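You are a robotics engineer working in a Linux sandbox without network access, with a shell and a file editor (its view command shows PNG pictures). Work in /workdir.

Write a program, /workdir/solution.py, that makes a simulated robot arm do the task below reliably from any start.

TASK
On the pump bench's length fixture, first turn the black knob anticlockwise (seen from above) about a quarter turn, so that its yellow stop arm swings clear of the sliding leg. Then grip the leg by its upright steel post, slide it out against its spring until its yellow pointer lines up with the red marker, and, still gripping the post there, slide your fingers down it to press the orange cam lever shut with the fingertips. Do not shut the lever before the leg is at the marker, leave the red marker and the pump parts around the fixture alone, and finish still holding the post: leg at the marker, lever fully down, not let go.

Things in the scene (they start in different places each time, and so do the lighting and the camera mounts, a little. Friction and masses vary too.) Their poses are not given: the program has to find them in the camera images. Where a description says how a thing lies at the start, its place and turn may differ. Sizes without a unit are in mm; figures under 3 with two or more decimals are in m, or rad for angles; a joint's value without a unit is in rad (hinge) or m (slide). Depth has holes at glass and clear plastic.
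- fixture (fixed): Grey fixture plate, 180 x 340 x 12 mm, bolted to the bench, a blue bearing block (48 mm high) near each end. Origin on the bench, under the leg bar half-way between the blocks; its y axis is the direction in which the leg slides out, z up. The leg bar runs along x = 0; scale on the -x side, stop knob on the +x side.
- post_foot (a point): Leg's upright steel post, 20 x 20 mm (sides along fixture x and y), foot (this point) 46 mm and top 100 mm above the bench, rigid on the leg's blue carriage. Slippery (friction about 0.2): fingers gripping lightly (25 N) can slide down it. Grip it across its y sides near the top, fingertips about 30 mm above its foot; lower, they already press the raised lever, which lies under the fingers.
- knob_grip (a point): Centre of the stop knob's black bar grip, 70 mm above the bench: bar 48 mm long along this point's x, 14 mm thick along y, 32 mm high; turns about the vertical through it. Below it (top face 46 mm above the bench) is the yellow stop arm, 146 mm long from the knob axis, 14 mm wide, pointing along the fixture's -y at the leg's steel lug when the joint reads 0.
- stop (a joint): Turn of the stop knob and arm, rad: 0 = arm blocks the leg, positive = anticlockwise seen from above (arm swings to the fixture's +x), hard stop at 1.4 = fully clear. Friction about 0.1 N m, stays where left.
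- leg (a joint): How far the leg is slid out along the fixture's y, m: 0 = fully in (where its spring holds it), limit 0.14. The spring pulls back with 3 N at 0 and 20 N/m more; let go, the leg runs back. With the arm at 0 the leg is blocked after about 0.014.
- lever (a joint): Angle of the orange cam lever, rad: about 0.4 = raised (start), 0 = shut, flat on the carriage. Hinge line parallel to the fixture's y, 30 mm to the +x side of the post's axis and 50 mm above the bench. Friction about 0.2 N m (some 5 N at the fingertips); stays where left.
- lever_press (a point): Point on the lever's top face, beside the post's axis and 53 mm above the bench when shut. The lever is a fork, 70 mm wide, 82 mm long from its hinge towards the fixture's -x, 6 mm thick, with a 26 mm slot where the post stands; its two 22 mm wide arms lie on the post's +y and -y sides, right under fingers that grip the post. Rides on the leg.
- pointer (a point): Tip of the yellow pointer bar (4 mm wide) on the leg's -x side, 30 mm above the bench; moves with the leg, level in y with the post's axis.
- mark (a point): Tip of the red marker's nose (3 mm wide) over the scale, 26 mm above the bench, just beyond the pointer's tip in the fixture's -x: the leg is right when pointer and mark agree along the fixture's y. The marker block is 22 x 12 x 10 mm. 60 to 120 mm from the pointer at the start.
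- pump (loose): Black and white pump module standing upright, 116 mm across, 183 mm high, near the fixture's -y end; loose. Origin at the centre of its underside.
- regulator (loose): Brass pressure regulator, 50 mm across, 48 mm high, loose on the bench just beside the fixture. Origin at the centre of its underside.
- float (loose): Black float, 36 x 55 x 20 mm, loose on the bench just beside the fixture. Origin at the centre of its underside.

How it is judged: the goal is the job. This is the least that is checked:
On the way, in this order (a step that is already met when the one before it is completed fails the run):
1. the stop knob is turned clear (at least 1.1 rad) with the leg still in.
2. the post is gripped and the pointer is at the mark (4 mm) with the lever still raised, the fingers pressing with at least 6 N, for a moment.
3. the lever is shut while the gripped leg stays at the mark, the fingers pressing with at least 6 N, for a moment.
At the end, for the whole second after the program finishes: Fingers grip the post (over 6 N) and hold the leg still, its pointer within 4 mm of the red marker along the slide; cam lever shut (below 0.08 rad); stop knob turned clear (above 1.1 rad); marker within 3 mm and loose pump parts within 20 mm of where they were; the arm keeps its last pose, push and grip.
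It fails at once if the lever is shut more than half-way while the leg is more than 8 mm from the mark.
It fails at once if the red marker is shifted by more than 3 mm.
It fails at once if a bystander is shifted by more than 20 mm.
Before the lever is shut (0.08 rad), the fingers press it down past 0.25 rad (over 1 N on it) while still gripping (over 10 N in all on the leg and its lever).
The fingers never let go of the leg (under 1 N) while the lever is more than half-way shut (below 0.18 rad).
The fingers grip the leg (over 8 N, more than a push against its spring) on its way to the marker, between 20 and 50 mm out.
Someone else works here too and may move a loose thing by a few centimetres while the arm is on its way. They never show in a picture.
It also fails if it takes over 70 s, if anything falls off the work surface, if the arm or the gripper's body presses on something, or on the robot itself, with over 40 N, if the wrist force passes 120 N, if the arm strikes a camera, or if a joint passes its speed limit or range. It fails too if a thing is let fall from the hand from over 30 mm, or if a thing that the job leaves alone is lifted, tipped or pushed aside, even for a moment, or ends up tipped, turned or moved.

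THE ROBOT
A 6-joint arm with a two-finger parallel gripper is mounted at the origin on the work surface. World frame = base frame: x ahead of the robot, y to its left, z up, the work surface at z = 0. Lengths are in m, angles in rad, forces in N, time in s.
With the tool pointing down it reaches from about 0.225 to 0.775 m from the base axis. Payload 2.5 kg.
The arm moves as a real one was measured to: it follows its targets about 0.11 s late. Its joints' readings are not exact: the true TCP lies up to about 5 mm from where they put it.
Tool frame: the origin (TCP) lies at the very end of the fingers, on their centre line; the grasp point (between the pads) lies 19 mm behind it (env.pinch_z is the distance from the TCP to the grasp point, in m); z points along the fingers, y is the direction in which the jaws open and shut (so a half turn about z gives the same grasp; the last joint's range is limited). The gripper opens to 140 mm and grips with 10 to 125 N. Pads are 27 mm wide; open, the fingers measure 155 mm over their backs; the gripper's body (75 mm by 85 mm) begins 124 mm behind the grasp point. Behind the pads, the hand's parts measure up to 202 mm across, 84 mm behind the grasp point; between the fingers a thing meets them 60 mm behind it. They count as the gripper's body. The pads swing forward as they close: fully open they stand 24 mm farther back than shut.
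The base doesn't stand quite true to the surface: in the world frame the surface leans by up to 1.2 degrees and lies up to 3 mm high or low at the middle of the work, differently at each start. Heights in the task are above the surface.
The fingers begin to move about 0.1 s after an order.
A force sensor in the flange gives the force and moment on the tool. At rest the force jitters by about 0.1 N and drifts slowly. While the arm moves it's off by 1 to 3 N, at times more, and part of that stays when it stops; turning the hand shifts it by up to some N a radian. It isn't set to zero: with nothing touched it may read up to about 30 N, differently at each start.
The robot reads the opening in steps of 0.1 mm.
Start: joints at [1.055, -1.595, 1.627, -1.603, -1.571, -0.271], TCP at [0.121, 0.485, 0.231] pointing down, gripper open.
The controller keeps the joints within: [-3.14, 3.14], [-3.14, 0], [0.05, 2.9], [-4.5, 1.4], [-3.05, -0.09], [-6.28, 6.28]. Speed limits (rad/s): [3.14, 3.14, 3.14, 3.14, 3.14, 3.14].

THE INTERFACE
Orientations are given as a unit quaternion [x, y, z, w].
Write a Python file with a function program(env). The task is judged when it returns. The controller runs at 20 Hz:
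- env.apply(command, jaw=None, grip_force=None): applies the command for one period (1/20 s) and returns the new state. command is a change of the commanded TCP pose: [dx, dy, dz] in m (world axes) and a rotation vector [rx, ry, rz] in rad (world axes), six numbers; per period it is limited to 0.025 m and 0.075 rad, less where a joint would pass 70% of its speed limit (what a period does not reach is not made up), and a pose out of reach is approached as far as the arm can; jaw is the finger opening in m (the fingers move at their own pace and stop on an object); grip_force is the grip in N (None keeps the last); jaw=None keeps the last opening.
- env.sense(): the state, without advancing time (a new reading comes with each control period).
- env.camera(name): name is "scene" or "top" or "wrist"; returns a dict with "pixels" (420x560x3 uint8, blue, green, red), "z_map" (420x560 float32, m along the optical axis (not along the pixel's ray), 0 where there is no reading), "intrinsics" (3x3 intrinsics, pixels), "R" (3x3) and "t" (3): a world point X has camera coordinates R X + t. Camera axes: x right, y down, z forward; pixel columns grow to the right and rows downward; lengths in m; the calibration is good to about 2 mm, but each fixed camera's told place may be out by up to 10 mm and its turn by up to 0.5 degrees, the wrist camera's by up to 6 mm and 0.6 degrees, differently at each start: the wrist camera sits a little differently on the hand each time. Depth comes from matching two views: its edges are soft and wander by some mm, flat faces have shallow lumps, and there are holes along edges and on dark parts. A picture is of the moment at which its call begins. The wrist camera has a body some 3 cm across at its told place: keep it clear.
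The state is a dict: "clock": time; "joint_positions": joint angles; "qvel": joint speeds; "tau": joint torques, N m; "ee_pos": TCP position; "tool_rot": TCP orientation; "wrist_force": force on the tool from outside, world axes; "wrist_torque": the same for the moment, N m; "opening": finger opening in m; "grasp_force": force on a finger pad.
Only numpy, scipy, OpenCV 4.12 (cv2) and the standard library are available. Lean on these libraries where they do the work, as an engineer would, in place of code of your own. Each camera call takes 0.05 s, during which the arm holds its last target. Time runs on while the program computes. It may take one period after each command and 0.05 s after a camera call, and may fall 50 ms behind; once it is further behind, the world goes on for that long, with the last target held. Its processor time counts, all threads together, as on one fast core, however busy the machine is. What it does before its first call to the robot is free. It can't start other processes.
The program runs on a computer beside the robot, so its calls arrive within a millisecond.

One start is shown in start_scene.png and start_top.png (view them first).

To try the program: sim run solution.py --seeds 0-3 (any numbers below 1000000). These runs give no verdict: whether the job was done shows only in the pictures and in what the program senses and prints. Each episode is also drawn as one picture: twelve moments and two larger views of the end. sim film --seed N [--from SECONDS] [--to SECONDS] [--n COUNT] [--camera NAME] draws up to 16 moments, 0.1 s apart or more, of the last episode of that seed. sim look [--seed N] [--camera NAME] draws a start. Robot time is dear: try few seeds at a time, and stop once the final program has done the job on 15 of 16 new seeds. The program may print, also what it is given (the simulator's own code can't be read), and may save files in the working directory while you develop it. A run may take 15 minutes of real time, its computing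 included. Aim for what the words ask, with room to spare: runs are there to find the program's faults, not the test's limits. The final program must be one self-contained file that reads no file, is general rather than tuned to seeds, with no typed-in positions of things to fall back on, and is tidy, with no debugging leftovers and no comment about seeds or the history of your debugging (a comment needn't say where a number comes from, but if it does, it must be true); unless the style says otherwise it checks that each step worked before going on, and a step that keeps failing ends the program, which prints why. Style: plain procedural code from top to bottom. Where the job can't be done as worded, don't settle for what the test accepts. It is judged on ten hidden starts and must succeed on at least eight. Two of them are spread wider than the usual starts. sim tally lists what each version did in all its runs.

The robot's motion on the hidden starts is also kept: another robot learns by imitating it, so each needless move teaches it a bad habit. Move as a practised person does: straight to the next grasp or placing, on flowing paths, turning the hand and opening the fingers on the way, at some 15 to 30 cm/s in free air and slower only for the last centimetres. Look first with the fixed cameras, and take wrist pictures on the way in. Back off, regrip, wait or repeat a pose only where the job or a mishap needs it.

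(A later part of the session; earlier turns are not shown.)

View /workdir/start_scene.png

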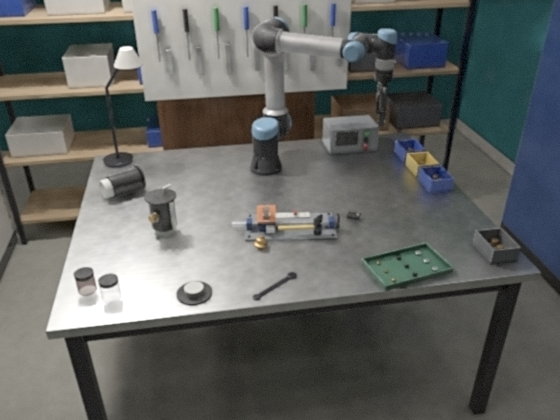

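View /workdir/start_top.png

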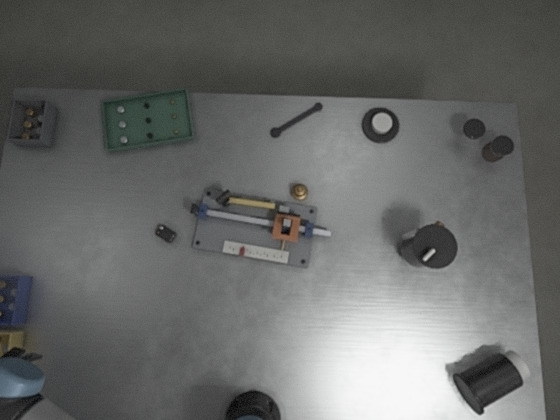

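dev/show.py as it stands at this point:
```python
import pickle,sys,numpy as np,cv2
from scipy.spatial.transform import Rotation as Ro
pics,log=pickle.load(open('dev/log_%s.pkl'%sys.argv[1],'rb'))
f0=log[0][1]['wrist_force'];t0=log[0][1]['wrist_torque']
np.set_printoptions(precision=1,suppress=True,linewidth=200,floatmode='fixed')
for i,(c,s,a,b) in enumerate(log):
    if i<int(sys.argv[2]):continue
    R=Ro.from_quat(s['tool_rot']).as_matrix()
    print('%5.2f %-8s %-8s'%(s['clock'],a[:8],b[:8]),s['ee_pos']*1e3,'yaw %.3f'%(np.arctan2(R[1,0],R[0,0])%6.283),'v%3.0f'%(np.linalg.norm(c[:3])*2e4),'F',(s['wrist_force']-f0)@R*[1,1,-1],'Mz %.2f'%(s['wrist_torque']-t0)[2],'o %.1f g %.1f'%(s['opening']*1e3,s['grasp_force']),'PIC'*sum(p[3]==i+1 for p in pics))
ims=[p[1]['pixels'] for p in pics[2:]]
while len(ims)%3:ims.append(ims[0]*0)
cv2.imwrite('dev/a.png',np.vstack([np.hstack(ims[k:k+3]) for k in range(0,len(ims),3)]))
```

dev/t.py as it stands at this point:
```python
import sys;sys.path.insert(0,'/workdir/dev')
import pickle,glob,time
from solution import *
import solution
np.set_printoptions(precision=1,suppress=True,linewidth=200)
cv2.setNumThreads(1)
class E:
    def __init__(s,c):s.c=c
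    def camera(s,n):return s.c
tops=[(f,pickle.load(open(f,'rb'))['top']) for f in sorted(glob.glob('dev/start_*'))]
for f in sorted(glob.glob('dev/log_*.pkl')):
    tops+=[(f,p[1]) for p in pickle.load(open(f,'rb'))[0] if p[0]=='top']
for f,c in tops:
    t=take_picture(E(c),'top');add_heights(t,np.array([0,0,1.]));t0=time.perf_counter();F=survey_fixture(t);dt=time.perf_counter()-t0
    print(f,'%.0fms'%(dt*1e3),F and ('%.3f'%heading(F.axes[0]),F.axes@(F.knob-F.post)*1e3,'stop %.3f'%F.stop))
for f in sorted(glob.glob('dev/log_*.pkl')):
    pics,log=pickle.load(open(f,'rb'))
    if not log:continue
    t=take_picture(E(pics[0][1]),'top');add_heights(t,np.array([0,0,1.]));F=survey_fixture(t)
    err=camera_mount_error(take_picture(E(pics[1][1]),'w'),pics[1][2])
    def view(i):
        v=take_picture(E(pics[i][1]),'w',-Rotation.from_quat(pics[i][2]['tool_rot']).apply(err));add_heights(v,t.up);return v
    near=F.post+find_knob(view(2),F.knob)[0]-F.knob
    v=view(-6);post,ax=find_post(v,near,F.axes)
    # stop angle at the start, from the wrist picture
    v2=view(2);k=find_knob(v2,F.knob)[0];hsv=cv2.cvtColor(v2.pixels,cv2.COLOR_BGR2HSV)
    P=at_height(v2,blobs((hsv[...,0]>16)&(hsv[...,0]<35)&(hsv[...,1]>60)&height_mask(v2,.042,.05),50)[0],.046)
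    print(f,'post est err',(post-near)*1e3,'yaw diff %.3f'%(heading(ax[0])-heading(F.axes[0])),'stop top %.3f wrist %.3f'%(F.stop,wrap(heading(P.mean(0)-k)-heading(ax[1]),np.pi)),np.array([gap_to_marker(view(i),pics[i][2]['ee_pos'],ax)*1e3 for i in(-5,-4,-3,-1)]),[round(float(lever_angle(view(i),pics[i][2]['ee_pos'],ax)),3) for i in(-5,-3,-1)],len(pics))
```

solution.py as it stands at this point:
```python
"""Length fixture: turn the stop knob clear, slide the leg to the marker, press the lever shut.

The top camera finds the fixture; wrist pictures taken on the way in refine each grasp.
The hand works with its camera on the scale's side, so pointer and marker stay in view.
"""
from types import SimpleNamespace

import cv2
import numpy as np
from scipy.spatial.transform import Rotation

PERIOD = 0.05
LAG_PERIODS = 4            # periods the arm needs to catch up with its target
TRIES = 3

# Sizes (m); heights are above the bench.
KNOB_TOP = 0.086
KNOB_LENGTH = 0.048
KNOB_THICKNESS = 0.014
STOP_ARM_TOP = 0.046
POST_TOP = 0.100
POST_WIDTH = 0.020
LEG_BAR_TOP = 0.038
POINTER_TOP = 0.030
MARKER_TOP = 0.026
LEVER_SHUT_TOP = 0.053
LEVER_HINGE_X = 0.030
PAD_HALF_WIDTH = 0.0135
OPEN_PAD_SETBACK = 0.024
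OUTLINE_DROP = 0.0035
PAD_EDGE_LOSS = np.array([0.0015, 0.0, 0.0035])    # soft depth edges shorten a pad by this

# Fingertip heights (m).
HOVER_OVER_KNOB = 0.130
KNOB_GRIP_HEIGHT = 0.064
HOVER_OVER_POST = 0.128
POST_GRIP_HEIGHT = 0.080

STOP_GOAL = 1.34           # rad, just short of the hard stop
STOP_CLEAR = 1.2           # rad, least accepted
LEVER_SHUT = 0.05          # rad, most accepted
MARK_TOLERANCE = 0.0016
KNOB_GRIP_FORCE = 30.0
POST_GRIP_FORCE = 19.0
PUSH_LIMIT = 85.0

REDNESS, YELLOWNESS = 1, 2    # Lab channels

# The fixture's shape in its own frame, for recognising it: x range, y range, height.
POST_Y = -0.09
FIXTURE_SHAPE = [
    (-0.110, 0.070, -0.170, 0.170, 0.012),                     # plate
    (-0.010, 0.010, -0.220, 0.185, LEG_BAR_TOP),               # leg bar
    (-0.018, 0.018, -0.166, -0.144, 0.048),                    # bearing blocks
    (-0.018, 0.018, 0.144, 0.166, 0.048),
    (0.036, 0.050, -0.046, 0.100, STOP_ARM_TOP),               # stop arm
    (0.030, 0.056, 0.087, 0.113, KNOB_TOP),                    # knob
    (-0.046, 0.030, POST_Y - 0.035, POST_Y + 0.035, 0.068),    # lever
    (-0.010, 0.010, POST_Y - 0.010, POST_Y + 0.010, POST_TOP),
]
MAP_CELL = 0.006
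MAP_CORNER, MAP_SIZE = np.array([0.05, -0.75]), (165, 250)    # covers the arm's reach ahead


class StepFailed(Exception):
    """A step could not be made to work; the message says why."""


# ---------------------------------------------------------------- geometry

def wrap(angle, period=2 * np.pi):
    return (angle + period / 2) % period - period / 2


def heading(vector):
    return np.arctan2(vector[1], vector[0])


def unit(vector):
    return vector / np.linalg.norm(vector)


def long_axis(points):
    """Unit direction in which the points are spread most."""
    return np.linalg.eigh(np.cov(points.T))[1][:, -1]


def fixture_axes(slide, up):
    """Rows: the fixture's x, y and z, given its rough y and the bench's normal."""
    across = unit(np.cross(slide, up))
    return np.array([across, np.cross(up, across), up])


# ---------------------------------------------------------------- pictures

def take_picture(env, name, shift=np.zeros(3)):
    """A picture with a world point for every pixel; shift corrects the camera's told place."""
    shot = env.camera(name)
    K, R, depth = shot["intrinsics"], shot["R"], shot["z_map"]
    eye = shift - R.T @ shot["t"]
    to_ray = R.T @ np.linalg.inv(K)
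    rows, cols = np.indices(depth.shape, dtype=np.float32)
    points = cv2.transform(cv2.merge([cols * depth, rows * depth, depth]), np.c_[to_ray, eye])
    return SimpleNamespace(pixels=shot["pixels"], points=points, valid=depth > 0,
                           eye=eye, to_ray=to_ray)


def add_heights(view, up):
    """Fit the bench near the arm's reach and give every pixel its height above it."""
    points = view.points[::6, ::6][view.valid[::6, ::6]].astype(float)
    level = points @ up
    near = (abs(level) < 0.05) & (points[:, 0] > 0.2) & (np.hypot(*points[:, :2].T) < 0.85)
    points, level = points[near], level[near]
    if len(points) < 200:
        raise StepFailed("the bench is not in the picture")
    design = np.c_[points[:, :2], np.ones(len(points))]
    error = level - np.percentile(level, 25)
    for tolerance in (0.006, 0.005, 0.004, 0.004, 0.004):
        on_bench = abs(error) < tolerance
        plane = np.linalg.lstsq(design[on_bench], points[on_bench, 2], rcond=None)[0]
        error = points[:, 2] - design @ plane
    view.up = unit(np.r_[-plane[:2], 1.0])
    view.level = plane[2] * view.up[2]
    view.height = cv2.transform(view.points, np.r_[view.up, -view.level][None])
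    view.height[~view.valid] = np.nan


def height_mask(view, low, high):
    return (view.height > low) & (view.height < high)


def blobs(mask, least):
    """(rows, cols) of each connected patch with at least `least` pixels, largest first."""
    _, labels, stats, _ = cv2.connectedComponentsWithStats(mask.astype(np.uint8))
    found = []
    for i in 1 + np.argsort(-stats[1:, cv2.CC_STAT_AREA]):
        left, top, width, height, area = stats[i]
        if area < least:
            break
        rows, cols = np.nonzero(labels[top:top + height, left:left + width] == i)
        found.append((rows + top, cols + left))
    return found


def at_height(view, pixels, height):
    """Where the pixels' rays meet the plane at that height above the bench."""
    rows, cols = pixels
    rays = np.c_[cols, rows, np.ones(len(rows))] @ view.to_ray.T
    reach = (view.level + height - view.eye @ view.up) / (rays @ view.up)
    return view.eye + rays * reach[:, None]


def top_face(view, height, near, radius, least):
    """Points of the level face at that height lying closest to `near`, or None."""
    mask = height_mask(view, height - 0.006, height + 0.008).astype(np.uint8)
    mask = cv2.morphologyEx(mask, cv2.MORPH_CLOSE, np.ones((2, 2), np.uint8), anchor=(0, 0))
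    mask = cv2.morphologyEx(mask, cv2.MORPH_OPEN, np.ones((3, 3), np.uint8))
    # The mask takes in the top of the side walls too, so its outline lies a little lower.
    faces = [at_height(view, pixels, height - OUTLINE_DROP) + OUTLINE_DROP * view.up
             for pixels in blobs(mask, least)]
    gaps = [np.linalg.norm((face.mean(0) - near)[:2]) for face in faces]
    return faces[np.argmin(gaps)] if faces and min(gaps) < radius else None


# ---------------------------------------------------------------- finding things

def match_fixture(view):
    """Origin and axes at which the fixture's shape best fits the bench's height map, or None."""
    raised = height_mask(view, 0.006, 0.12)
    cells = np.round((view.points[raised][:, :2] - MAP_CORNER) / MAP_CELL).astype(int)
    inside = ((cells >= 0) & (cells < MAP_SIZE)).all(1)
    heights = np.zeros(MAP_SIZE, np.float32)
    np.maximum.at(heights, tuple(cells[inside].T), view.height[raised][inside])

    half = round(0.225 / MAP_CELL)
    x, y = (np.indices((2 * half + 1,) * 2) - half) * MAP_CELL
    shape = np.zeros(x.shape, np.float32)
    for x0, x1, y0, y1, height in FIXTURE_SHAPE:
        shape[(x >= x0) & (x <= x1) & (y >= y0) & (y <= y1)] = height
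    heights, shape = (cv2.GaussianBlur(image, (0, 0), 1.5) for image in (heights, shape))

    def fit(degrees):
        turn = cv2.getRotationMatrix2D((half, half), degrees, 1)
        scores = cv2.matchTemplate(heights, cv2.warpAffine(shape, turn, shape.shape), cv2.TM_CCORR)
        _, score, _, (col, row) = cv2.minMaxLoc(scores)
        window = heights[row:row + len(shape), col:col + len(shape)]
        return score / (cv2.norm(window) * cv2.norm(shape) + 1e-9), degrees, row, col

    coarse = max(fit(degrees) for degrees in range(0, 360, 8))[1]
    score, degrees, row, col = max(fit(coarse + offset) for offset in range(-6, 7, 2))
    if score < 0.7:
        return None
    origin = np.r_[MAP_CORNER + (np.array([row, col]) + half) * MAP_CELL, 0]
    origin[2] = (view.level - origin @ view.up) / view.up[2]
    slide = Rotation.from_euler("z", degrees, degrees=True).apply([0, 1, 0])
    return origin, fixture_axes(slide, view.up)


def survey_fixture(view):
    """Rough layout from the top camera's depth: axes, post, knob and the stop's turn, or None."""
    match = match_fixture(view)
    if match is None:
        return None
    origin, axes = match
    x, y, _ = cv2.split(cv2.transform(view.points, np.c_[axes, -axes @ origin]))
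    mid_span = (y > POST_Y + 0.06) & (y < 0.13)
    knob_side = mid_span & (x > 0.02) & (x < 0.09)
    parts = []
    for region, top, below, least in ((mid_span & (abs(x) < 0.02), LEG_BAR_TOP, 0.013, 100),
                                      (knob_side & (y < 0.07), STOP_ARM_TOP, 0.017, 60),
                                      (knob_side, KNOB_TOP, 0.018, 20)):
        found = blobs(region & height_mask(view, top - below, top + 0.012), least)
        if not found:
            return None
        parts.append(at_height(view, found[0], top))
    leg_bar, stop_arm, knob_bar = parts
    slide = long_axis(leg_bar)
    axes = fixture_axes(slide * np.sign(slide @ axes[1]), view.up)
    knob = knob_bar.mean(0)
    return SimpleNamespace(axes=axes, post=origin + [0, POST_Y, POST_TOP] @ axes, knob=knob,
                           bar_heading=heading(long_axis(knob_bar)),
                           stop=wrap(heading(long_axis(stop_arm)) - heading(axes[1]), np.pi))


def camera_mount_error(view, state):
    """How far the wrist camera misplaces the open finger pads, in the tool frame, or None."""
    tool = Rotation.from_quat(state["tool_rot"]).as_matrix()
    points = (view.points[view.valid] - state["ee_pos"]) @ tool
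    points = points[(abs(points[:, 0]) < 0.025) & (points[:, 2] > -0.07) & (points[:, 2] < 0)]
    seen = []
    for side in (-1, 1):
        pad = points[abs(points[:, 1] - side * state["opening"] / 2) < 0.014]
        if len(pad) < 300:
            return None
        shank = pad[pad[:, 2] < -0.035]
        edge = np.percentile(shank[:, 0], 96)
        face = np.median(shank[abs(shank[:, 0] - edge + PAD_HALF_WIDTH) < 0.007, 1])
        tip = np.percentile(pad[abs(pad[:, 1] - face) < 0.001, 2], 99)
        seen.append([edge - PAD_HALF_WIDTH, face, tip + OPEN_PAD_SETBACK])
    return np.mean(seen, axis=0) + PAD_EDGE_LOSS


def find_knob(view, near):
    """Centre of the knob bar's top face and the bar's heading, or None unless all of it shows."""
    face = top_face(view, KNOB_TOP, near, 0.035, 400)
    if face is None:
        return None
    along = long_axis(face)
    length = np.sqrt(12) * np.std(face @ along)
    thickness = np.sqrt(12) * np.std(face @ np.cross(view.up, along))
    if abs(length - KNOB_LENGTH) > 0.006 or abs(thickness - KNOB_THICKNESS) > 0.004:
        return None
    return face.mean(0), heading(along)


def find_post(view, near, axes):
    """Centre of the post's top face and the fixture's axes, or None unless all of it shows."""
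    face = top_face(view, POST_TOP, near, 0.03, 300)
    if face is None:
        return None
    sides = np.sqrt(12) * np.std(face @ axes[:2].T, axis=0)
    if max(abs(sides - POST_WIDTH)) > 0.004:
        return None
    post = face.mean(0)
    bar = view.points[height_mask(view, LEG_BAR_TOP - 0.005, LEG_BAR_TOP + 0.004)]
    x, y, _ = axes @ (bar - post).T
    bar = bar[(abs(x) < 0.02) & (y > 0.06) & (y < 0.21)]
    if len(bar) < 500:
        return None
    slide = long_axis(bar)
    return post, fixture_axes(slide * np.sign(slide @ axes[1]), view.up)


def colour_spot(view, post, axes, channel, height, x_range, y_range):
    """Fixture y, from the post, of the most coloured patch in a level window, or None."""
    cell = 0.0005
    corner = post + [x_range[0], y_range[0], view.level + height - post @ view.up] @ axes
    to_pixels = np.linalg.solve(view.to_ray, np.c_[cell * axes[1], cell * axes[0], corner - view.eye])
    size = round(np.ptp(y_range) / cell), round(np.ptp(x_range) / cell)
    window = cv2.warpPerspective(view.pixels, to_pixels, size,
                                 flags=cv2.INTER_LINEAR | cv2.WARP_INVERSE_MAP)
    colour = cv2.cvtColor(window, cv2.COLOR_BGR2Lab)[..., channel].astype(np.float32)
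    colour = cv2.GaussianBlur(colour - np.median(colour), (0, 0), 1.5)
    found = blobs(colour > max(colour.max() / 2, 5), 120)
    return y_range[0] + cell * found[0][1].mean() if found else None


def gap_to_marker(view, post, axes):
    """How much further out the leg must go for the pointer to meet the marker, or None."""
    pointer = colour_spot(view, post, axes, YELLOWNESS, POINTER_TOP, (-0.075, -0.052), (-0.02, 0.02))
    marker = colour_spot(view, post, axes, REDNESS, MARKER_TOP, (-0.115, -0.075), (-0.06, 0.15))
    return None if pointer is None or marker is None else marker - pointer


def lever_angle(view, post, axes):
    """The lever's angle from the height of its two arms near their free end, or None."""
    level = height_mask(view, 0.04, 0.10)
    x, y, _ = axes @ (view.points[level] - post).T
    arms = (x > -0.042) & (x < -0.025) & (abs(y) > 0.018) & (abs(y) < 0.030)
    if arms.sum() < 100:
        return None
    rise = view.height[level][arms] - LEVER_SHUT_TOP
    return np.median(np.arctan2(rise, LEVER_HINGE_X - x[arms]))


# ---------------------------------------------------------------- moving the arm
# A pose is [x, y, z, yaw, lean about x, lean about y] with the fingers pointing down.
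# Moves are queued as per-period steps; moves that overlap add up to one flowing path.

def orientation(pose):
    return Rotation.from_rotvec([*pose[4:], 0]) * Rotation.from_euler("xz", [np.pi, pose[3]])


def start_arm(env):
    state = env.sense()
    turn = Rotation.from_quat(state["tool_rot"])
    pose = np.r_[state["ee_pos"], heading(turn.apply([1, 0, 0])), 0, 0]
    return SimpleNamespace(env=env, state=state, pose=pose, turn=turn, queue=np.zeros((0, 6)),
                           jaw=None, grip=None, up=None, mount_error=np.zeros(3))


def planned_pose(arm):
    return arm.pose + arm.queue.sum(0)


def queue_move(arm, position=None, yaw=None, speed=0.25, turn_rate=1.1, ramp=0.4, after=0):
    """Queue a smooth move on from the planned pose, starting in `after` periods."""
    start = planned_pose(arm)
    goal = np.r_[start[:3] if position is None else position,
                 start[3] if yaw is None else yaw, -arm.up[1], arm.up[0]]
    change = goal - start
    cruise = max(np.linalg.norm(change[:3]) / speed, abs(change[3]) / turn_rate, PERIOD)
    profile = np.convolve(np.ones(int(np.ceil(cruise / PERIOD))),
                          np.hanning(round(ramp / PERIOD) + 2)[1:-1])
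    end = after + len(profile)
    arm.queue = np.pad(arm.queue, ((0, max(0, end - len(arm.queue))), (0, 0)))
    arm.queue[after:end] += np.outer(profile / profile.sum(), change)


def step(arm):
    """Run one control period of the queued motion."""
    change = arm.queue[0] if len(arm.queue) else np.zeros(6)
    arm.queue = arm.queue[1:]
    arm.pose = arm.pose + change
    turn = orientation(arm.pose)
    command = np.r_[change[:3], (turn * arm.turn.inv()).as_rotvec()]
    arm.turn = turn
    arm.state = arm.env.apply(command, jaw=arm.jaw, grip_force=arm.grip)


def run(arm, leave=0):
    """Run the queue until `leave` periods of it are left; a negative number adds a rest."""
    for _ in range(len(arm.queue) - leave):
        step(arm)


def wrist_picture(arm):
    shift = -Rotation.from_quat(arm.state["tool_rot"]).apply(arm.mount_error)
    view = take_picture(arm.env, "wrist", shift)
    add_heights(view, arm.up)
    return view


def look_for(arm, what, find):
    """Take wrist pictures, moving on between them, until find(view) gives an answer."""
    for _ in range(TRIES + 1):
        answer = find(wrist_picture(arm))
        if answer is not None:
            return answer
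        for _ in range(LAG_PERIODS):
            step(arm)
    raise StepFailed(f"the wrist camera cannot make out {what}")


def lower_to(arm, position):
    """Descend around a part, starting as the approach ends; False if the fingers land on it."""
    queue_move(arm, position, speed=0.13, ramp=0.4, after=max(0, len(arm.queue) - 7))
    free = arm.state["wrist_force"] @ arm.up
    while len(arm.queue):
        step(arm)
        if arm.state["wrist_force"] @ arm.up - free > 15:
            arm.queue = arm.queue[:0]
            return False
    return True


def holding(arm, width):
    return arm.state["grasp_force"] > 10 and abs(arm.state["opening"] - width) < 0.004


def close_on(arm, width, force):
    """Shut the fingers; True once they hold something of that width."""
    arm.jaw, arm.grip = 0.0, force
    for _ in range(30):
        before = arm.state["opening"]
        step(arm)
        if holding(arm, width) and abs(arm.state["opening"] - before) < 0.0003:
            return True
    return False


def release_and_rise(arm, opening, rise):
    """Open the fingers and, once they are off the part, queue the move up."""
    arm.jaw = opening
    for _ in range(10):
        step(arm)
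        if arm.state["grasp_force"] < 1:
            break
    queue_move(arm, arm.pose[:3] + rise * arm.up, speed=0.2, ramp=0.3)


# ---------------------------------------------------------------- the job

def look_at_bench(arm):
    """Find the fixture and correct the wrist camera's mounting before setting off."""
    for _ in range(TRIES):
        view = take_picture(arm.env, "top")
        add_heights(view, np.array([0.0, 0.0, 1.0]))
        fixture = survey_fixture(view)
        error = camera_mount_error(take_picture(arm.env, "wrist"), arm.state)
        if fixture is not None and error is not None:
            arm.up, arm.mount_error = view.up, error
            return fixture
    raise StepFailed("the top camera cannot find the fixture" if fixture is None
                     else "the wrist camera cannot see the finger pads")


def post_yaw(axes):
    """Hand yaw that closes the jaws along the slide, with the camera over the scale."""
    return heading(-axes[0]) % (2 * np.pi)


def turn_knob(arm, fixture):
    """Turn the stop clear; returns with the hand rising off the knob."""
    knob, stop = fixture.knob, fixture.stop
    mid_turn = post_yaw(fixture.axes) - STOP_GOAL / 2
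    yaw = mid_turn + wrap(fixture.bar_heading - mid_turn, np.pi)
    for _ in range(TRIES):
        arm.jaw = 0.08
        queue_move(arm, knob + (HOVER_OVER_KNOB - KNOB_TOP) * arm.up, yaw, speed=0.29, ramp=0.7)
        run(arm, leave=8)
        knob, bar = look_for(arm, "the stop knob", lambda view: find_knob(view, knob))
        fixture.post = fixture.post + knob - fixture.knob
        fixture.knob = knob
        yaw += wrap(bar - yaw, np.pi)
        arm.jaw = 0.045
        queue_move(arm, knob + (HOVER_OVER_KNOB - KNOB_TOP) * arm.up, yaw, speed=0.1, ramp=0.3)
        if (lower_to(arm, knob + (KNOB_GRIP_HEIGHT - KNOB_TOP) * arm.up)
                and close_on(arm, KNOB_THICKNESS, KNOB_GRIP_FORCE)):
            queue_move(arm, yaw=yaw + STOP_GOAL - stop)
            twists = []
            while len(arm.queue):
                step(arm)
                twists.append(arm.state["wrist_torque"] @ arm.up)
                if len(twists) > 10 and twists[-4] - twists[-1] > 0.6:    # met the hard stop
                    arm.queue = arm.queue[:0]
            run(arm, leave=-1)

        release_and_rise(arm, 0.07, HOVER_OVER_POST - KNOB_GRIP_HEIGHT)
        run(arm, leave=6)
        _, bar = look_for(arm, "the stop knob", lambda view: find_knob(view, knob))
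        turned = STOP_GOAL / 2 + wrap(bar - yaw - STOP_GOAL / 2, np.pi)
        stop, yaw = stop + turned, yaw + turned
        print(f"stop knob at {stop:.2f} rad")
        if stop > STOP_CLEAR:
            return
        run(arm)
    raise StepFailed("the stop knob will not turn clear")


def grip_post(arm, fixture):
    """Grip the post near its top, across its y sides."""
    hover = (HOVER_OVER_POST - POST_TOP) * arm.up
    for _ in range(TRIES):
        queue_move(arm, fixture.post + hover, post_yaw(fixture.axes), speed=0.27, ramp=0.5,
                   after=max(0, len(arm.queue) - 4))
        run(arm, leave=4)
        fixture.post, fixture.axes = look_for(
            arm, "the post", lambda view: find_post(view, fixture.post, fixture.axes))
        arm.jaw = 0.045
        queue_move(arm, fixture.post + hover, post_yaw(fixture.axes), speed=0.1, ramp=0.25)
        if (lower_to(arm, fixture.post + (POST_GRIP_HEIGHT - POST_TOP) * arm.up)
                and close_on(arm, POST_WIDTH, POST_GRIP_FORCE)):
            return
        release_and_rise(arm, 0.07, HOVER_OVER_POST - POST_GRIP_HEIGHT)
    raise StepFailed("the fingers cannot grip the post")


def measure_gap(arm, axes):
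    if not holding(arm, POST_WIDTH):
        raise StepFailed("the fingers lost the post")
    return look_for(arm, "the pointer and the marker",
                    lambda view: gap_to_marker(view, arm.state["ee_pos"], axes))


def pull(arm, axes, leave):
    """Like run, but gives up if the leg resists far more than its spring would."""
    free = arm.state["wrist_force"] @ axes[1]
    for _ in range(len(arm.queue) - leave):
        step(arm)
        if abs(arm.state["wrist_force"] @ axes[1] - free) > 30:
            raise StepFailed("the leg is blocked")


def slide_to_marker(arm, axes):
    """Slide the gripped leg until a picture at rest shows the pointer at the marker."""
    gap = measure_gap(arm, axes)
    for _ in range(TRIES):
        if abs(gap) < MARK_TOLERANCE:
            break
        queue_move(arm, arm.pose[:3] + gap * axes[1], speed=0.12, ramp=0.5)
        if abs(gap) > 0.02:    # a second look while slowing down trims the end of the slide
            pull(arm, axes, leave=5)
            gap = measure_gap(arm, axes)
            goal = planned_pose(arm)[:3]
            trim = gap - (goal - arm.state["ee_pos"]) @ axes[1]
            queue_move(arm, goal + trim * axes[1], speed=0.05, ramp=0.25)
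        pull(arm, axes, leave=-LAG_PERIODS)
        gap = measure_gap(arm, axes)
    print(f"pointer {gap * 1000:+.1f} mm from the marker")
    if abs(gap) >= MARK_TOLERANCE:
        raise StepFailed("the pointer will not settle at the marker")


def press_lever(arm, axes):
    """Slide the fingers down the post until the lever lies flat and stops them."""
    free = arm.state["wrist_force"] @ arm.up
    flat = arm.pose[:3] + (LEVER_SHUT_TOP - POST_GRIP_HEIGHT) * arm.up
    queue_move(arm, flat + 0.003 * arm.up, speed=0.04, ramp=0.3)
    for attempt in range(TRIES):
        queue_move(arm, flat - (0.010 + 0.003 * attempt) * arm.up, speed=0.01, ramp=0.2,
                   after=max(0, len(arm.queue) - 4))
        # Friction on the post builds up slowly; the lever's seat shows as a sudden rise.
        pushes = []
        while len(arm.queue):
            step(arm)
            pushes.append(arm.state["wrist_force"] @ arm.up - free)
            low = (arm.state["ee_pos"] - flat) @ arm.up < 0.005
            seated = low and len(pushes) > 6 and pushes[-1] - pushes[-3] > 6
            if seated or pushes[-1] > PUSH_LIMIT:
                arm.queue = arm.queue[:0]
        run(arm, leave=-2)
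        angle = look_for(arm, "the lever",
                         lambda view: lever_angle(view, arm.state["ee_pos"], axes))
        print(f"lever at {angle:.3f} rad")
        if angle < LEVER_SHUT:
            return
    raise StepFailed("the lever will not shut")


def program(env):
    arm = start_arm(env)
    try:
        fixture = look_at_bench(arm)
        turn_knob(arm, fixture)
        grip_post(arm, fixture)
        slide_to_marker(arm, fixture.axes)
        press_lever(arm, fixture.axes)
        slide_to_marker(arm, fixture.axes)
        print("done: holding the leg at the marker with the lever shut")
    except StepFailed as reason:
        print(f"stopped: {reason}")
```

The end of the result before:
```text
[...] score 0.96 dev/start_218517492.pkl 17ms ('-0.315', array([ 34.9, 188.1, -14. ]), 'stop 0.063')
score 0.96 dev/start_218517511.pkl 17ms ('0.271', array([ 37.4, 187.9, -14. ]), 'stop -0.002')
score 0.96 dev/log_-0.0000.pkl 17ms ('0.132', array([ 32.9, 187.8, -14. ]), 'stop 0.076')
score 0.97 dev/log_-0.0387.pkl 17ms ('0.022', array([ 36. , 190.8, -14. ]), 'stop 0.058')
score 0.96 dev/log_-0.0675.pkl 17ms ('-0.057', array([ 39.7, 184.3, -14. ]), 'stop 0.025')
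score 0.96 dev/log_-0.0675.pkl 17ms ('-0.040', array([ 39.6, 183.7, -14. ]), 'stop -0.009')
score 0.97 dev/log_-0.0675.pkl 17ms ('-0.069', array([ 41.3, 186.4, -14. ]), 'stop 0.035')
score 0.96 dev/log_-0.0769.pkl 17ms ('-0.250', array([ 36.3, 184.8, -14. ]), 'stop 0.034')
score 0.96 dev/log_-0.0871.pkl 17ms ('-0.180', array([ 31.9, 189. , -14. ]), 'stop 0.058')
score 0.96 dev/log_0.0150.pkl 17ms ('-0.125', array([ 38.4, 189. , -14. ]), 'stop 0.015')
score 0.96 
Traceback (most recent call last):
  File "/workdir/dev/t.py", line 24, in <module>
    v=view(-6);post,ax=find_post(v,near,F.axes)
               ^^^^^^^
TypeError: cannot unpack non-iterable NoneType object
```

```bash
cd /workdir; python3 - <<'E'
import pickle,glob
for f in sorted(glob.glob('dev/log_*.pkl')):
    pics,log=pickle.load(open(f,'rb'))
    print(f,[(p[0][0],round(p[2]['clock'],2),log[p[3]-1][2][:5] if p[3] else '') for p in pics])
E
python3 dev/show.py -0.0000 400
```

View /workdir/dev/a.png

```text
dev/log_-0.0000.pkl [('t', 0.05, ''), ('w', 0.1, ''), ('w', 2.35, 'turn_'), ('w', 5.7, 'turn_'), ('w', 6.85, 'grip_'), ('w', 7.95, 'grip_'), ('w', 9.15, 'slide'), ('w', 9.65, 'slide'), ('w', 11.55, 'press'), ('w', 11.6, 'press'), ('w', 12.35, 'slide')]
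dev/log_-0.0387.pkl [('t', 0.05, ''), ('w', 0.1, ''), ('w', 2.65, 'turn_'), ('w', 6.0, 'turn_'), ('w', 7.15, 'grip_'), ('w', 8.25, 'grip_'), ('w', 9.05, 'slide'), ('w', 9.55, 'slide'), ('w', 11.3, 'press'), ('w', 11.35, 'press'), ('w', 12.1, 'slide')]
dev/log_-0.0675.pkl [('t', 0.05, ''), ('w', 0.1, ''), ('t', 0.15, ''), ('w', 0.2, ''), ('t', 0.25, ''), ('w', 0.3, '')]
dev/log_-0.0769.pkl [('t', 0.05, ''), ('w', 0.1, ''), ('w', 3.05, 'turn_'), ('w', 6.45, 'turn_'), ('w', 7.6, 'grip_'), ('w', 8.7, 'grip_'), ('w', 9.75, 'slide'), ('w', 10.25, 'slide'), ('w', 12.1, 'press'), ('w', 12.15, 'press'), ('w', 12.9, 'slide')]
dev/log_-0.0871.pkl [('t', 0.05, ''), ('w', 0.1, ''), ('w', 2.8, 'turn_'), ('w', 6.2, 'turn_'), ('w', 7.35, 'grip_'), ('w', 8.45, 'grip_'), ('w', 9.35, 'slide'), ('w', 9.85, 'slide'), ('w', 11.6, 'press'), ('w', 11.65, 'press'), ('w', 12.4, 'slide')]
dev/log_0.0150.pkl [('t', 0.05, ''), ('w', 0.1, ''), ('w', 2.5, 'turn_'), ('w', 5.15, 'turn_'), ('w', 5.8, 'turn_'), ('w', 8.55, 'turn_'), ('w', 9.7, 'grip_'), ('w', 10.8, 'grip_'), ('w', 11.6, 'slide'), ('w', 12.1, 'slide'), ('w', 13.85, 'press'), ('w', 13.9, 'press'), ('w', 14.65, 'slide')]
```

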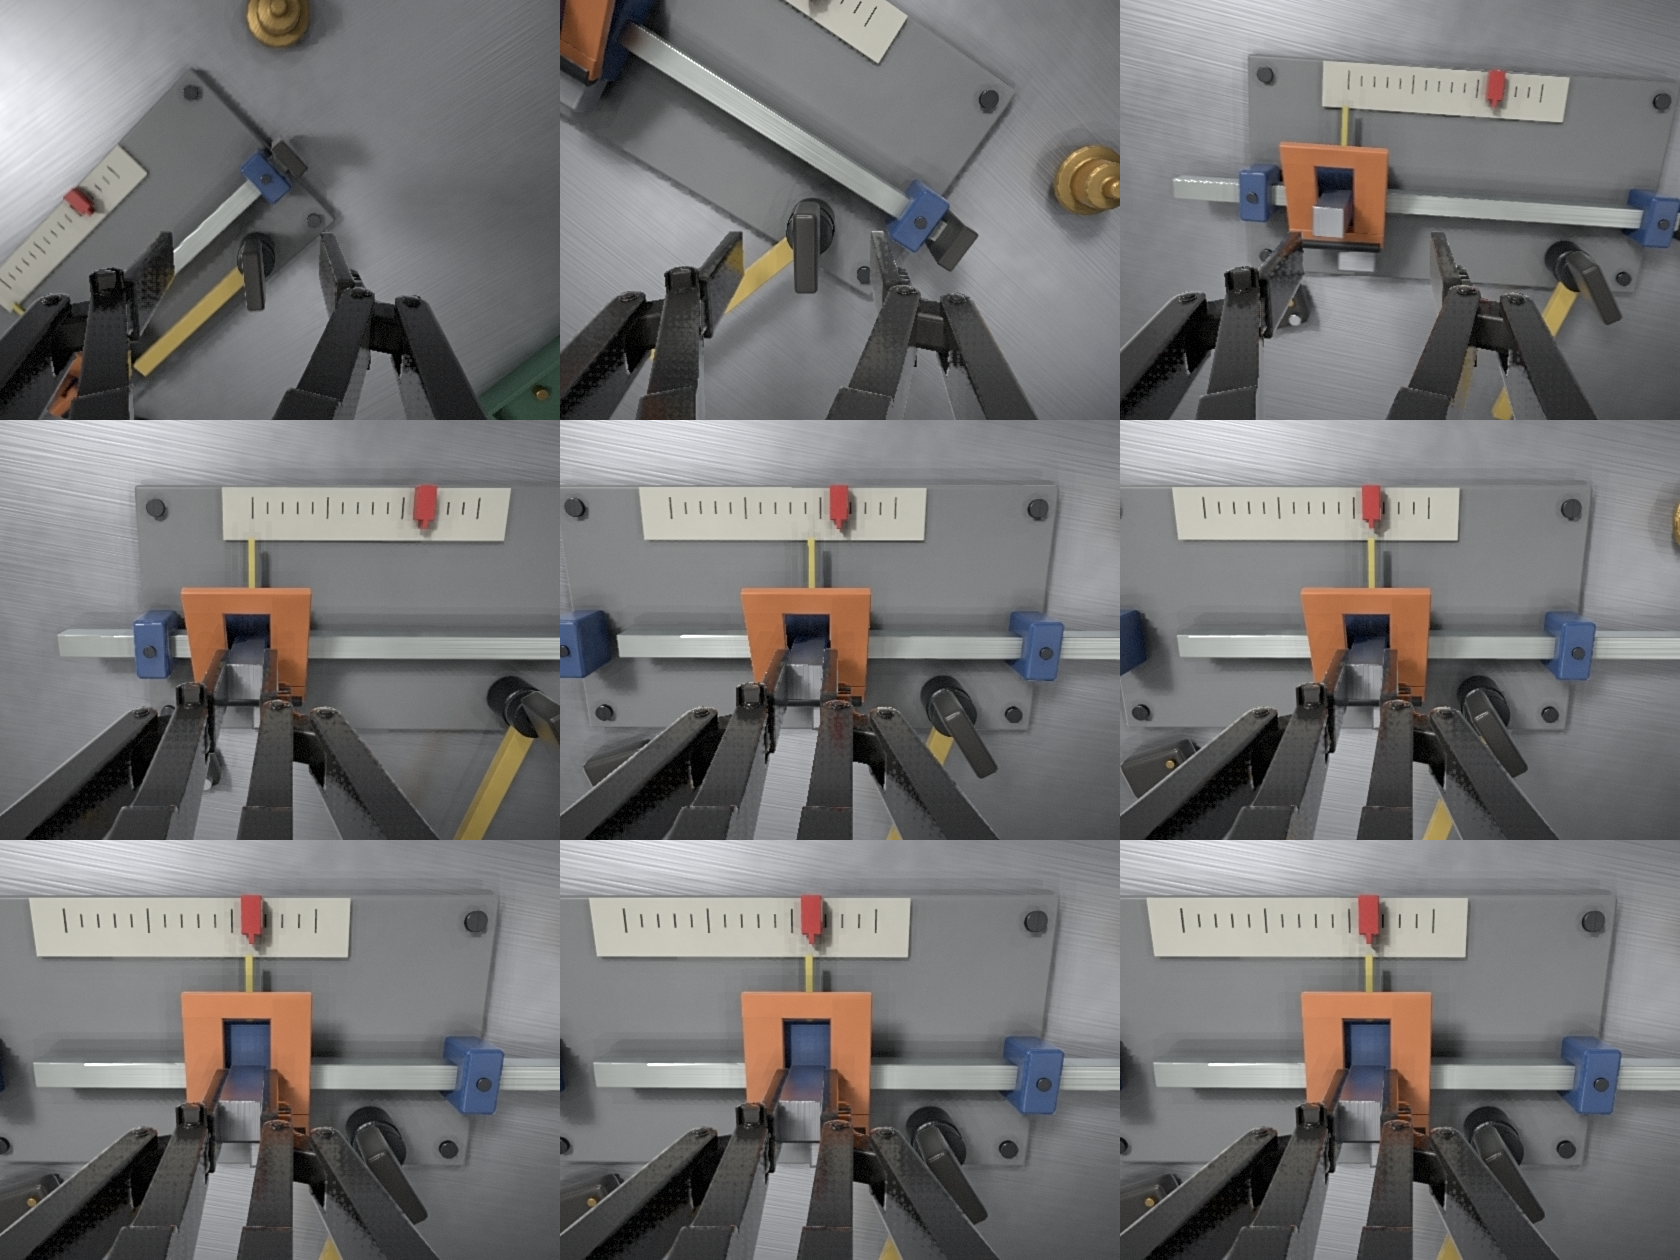

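```bash
cd /workdir; sed -i "s#'/workdir/dev')#'/workdir')#; s/view(-6)/view(-7)/; s/in(-5,-4,-3,-1)/in(-6,-5,-4,-2,-1)/; s/in(-5,-3,-1)/in(-6,-4,-1)/; s/^for f,c in tops:/for f,c in []:/" dev/t.py
cat >> dev/t.py <<'E'
    v2=view(-6);hsv=cv2.cvtColor(v2.pixels,cv2.COLOR_BGR2HSV)
    P=at_height(v2,blobs((hsv[...,0]>16)&(hsv[...,0]<35)&(hsv[...,1]>60)&height_mask(v2,.042,.05),50)[0],.046)
    print('    final stop %.3f'%wrap(heading(long_axis(P))-heading(ax[1]),np.pi),len(P),'hand y',np.array([(pics[i][2]['ee_pos']-post)@ax[1] for i in (-6,-5,-4,-2,-1)])*1e3)
E
python3 dev/t.py
```

```text
dev/log_-0.0000.pkl post est err [-1.8 -4.1  0.1] yaw diff 0.044 stop top 0.076 wrist 0.033 [110.8  17.5   0.1   1.4  -0.1] [0.402, 0.403, -0.007] 11
    final stop 1.253 2520 hand y [ -0.1  99.7 112.4 110.6 112.2]
dev/log_-0.0387.pkl post est err [-1.3 -0.9 -0.9] yaw diff 0.033 stop top 0.058 wrist 0.053 [65.  18.2  0.8  2.6  0.2] [0.404, 0.403, -0.006] 11
    final stop 1.421 1266 hand y [ 1.  53.4 66.4 64.6 66.8]
dev/log_-0.0769.pkl post est err [-7.8 -4.5  0.2] yaw diff 0.009 stop top 0.034 wrist 0.034 [95.1 18.6  1.   0.9 -0.2] [0.43, 0.43, -0.006] 11
    final stop 1.336 2304 hand y [ 0.6 83.2 96.5 96.2 97.5]
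dev/log_-0.0871.pkl post est err [-9.1 -0.4 -0. ] yaw diff 0.025 stop top 0.058 wrist 0.062 [77.4 17.2  1.1  1.5 -0.1] [0.364, 0.366, -0.004] 11
    final stop 1.355 2289 hand y [ 0.2 65.6 77.2 76.5 78.2]
dev/log_0.0150.pkl post est err [-5.9 -0.5  0.4] yaw diff -0.002 stop top 0.015 wrist 0.024 [62.8 16.6  0.8  1.4 -0.1] [0.395, 0.398, -0.003] 13
    final stop 1.305 2258 hand y [ 0.4 51.5 63.  62.2 63.6]
```

```bash
cd /workdir; python3 - <<'E'
s=open('solution.py').read()
def r(a,b):
    global s
    assert s.count(a)==1,a
    s=s.replace(a,b)
def between(a,b,new):
    global s
    i=s.index(a);j=s.index(b,i);s=s[:i]+new+s[j:]
between("    mid_span = ","def camera_mount_error",'''    leg_side = (abs(x) < 0.025) & (abs(y) < 0.22) & (abs(y - POST_Y) > 0.05)
    knob_side = (x > 0.02) & (x < 0.09) & (y > POST_Y + 0.06) & (y < 0.14)
    leg_bar = view.points[leg_side & height_mask(view, 0.026, 0.055)].astype(float)
    stop_arms = blobs(knob_side & (y < 0.07) & height_mask(view, 0.030, 0.055), 60)
    knob_bars = blobs(knob_side & height_mask(view, 0.068, 0.100), 20)
    if len(leg_bar) < 200 or not stop_arms or not knob_bars:
        return None

    slide = long_axis(leg_bar)
    axes = fixture_axes(slide * np.sign(slide @ axes[1]), view.up)
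    post = origin + [(leg_bar.mean(0) - origin) @ axes[0], POST_Y, POST_TOP] @ axes
    knob_bar = at_height(view, knob_bars[0], KNOB_TOP)
    knob = knob_bar.mean(0)
    x, y, _ = axes @ (at_height(view, stop_arms[0], STOP_ARM_TOP).mean(0) - knob)
    return SimpleNamespace(axes=axes, post=post, knob=knob, stop=np.arctan2(x, -y),
                           bar_heading=heading(long_axis(knob_bar)))


''')
r('''    free = arm.state["wrist_force"] @ arm.up
    flat =''','''    free = arm.state["wrist_force"] @ arm.up
    at_marker = arm.state["ee_pos"] @ axes[1] + gap
    flat =''')
r("def press_lever(arm, axes):","def press_lever(arm, axes, gap):")
r('''        while len(arm.queue):
            step(arm)
            pushes''','''        while len(arm.queue):
            # The arm gives sideways as it pushes; steer it to keep the leg at the marker.
            arm.queue[0, :3] += 0.2 * (at_marker - arm.state["ee_pos"] @ axes[1]) * axes[1]
            step(arm)
            pushes''')
r('''        raise StepFailed("the pointer will not settle at the marker")
''','''        raise StepFailed("the pointer will not settle at the marker")
    return gap
''')
r('''"""Slide the gripped leg until a picture at rest shows the pointer at the marker."""''','''"""Slide the gripped leg until a picture at rest shows it at the marker; returns the gap left."""''')
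r('''        slide_to_marker(arm, fixture.axes)
        press_lever(arm, fixture.axes)
''','''        gap = slide_to_marker(arm, fixture.axes)
        press_lever(arm, fixture.axes, gap)
''')
open('solution.py','w').write(s)
E
sed -i 's/^for f,c in \[\]:/for f,c in tops:/' dev/t.py; python3 dev/t.py
```

```text
dev/start_218517469.pkl 18ms ('-0.244', array([ 40.6, 182.9, -14. ]), 'stop 0.103')
dev/start_218517483.pkl 17ms ('0.042', array([ 41.3, 190.1, -14. ]), 'stop 0.060')
dev/start_218517492.pkl 17ms ('-0.298', array([ 41.3, 187.4, -14. ]), 'stop 0.057')
dev/start_218517511.pkl 16ms ('0.273', array([ 39.5, 187.8, -14. ]), 'stop 0.070')
dev/log_-0.0000.pkl 16ms ('0.156', array([ 40.3, 186.9, -14. ]), 'stop 0.063')
dev/log_-0.0387.pkl 17ms ('0.042', array([ 41.7, 190. , -14. ]), 'stop 0.053')
dev/log_-0.0675.pkl 16ms ('-0.086', array([ 42.5, 185.3, -14. ]), 'stop 0.024')
dev/log_-0.0675.pkl 16ms ('-0.087', array([ 40.5, 185.4, -14. ]), 'stop 0.060')
dev/log_-0.0675.pkl 16ms ('-0.076', array([ 41.4, 186.7, -14. ]), 'stop 0.072')
dev/log_-0.0769.pkl 17ms ('-0.273', array([ 40. , 185.6, -14. ]), 'stop 0.045')
dev/log_-0.0871.pkl 16ms ('-0.161', array([ 37.3, 188.4, -14. ]), 'stop 0.139')
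dev/log_0.0150.pkl 16ms ('-0.136', array([ 41.3, 189.4, -14. ]), 'stop 0.035')
dev/log_-0.0000.pkl post est err [ 0.9 -3.7  0.1] yaw diff 0.020 stop top 0.063 wrist 0.033 [110.9  17.5   0.1   1.4  -0.1] [0.402, 0.403, -0.007] 11
    final stop 1.253 2520 hand y [ -0.1  99.7 112.4 110.6 112.2]
dev/log_-0.0387.pkl post est err [ 0.6 -0.8 -0.9] yaw diff 0.013 stop top 0.053 wrist 0.053 [65.1 18.2  0.8  2.5  0.1] [0.404, 0.403, -0.006] 11
    final stop 1.421 1266 hand y [ 1.  53.4 66.4 64.6 66.8]
dev/log_-0.0769.pkl post est err [-0.1 -6.6  0.1] yaw diff 0.033 stop top 0.045 wrist 0.033 [95.2 18.7  1.   0.9 -0.2] [0.43, 0.43, -0.006] 11
    final stop 1.335 2304 hand y [ 0.6 83.2 96.5 96.2 97.4]
dev/log_-0.0871.pkl post est err [-7.4 -0.7  0. ] yaw diff 0.006 stop top 0.139 wrist 0.062 [77.4 17.2  1.1  1.5 -0.1] [0.364, 0.366, -0.004] 11
    final stop 1.355 2289 hand y [ 0.2 65.6 77.2 76.5 78.2]
dev/log_0.0150.pkl post est err [-1.1 -1.1  0.4] yaw diff 0.008 stop top 0.035 wrist 0.024 [62.8 16.6  0.8  1.4 -0.1] [0.395, 0.398, -0.003] 13
    final stop 1.304 2258 hand y [ 0.4 51.5 63.  62.2 63.6]
```

```bash
cd /workdir; python3 - <<'E'
s=open('solution.py').read()
def r(a,b):
    global s
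    assert s.count(a)==1,a
    s=s.replace(a,b)
def between(a,b,new):
    global s
    i=s.index(a);j=s.index(b,i);s=s[:i]+new+s[j:]
r("    stop_arms = blobs(knob_side & (y < 0.07) & height_mask(view, 0.030, 0.055), 60)\n","")
r(" or not stop_arms or"," or")
between("    knob = knob_bar.mean(0)\n","def camera_mount_error",'''    return SimpleNamespace(axes=axes, post=post, knob=knob_bar.mean(0),
                           bar_heading=heading(long_axis(knob_bar)))


''')
r("axes, post, knob and the stop's turn, or None","axes, post and knob, or None")
between("def find_knob","def colour_spot",'''def axes_from_leg_bar(view, post, axes):
    """The fixture's axes, refined on the leg bar beyond the post, or None."""
    bar = view.points[height_mask(view, LEG_BAR_TOP - 0.004, LEG_BAR_TOP + 0.004)]
    x, y, _ = axes @ (bar - post).T
    bar = bar[(abs(x) < 0.022) & (y > 0.06) & (y < 0.21)]
    if len(bar) < 500:
        return None
    slide = long_axis(bar)
    return fixture_axes(slide * np.sign(slide @ axes[1]), view.up)


def find_knob(view, fixture):
    """Centre of the knob's top face, its bar's heading and the stop's turn, or None."""
    face = top_face(view, KNOB_TOP, fixture.knob, 0.035, 400)
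    if face is None:
        return None
    knob, along = face.mean(0), long_axis(face)
    sides = np.sqrt(12) * np.std(face @ np.c_[along, np.cross(view.up, along)], axis=0)
    if abs(sides[0] - KNOB_LENGTH) > 0.006 or abs(sides[1] - KNOB_THICKNESS) > 0.004:
        return None
    axes = axes_from_leg_bar(view, fixture.post + knob - fixture.knob, fixture.axes)
    if axes is None:
        return None
    x, y, _ = cv2.split(cv2.transform(view.points, np.c_[axes, -axes @ knob]))
    reach = np.hypot(x, y)
    sweep = (reach > 0.028) & (reach < 0.13) & (x > -0.012) & (y < 0.012)
    stop_arms = blobs(sweep & height_mask(view, STOP_ARM_TOP - 0.004, STOP_ARM_TOP + 0.004), 200)
    if not stop_arms:
        return None
    return knob, heading(along), np.arctan2(x[stop_arms[0]].mean(), -y[stop_arms[0]].mean())


def find_post(view, fixture):
    """Centre of the post's top face and the fixture's axes, or None."""
    face = top_face(view, POST_TOP, fixture.post, 0.03, 300)
    if face is None:
        return None
    sides = np.sqrt(12) * np.std(face @ fixture.axes[:2].T, axis=0)
    axes = axes_from_leg_bar(view, face.mean(0), fixture.axes)
    if axes is None or max(abs(sides - POST_WIDTH)) > 0.004:
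        return None
    return face.mean(0), axes


''')
between("def turn_knob","def grip_post",'''def turn_by(arm, angle):
    """Turn the hand anticlockwise on the spot, ending early at a hard stop."""
    queue_move(arm, yaw=arm.pose[3] + angle)
    twists = []
    for _ in range(len(arm.queue) + 1):
        step(arm)
        # The moment reading drifts as the hand turns, so only a sudden rise counts.
        twists.append(arm.state["wrist_torque"] @ arm.up)
        if len(twists) > 10 and twists[-4] - twists[-1] > 0.6:
            arm.queue = arm.queue[:0]
            return


def turn_knob(arm, fixture):
    """Turn the stop clear; returns with the hand still rising off the knob."""
    hover = (HOVER_OVER_KNOB - KNOB_TOP) * arm.up
    yaw, bar = post_yaw(fixture.axes) - STOP_GOAL / 2, fixture.bar_heading
    for _ in range(TRIES):
        yaw += wrap(bar - yaw, np.pi)
        arm.jaw = 0.08
        queue_move(arm, fixture.knob + hover, yaw, speed=0.29, ramp=0.7)
        run(arm, leave=8)
        knob, bar, stop = look_for(arm, "the stop knob", lambda view: find_knob(view, fixture))
        fixture.post = fixture.post + knob - fixture.knob
        fixture.knob = knob
        yaw += wrap(bar - yaw, np.pi)
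        arm.jaw = 0.045
        queue_move(arm, knob + hover, yaw, speed=0.1, ramp=0.3)
        if (lower_to(arm, knob + (KNOB_GRIP_HEIGHT - KNOB_TOP) * arm.up)
                and close_on(arm, KNOB_THICKNESS, KNOB_GRIP_FORCE)):
            turn_by(arm, STOP_GOAL - stop)

        release_and_rise(arm, HOVER_OVER_POST - KNOB_GRIP_HEIGHT)
        run(arm, leave=6)
        _, bar, stop = look_for(arm, "the stop knob", lambda view: find_knob(view, fixture))
        print(f"stop knob at {stop:.2f} rad")
        if stop > STOP_CLEAR:
            return
        run(arm)
        yaw = arm.pose[3]
    raise StepFailed("the stop knob will not turn clear")


''')
r('''look_for(
            arm, "the post", lambda view: find_post(view, fixture.post, fixture.axes))''','''look_for(arm, "the post",
                                              lambda view: find_post(view, fixture))''')
r("release_and_rise(arm, 0.07, HOVER_OVER_POST - POST","release_and_rise(arm, HOVER_OVER_POST - POST")
r("def release_and_rise(arm, opening, rise):","def release_and_rise(arm, rise):")
r("    arm.jaw = opening\n","    arm.jaw = 0.07\n")
open('solution.py','w').write(s)
E
cat > dev/t.py <<'E'
import sys;sys.path.insert(0,'/workdir')
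import pickle,glob,time
from solution import *
np.set_printoptions(precision=1,suppress=True,linewidth=200)
cv2.setNumThreads(1)
class E:
    def __init__(s,c):s.c=c
    def camera(s,n):return s.c
for f in sorted(glob.glob('dev/log_*.pkl')):
    pics,log=pickle.load(open(f,'rb'))
    if not log:continue
    t=take_picture(E(pics[0][1]),'top');add_heights(t,np.array([0,0,1.]));F=survey_fixture(t)
    err=camera_mount_error(take_picture(E(pics[1][1]),'w'),pics[1][2])
    def view(i):
        v=take_picture(E(pics[i][1]),'w',-Rotation.from_quat(pics[i][2]['tool_rot']).apply(err));add_heights(v,t.up);return v
    out=[]
    for i,p in enumerate(pics):
        if p[3] and log[p[3]-1][2]=='turn_knob':
            t0=time.perf_counter();k=find_knob(view(i),F);dt=time.perf_counter()-t0
            out.append(k and (round(float(k[2]),3),round(float(k[1]-k[2])%np.pi,3)))
    print(f,out,'%.0f ms'%(dt*1e3))
E
python3 dev/t.py
```

```text
dev/log_-0.0000.pkl [(0.028, 2.566), (1.318, 2.557)] 4 ms
dev/log_-0.0387.pkl [(0.053, 2.47), (1.363, 2.453)] 4 ms
dev/log_-0.0769.pkl [(0.021, 2.183), (1.373, 2.147)] 4 ms
dev/log_-0.0871.pkl [(0.045, 2.273), (1.399, 2.22)] 4 ms
dev/log_0.0150.pkl [(-0.007, 2.314), (0.744, 2.267), (0.746, 2.248), (1.318, 2.293)] 4 ms
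```

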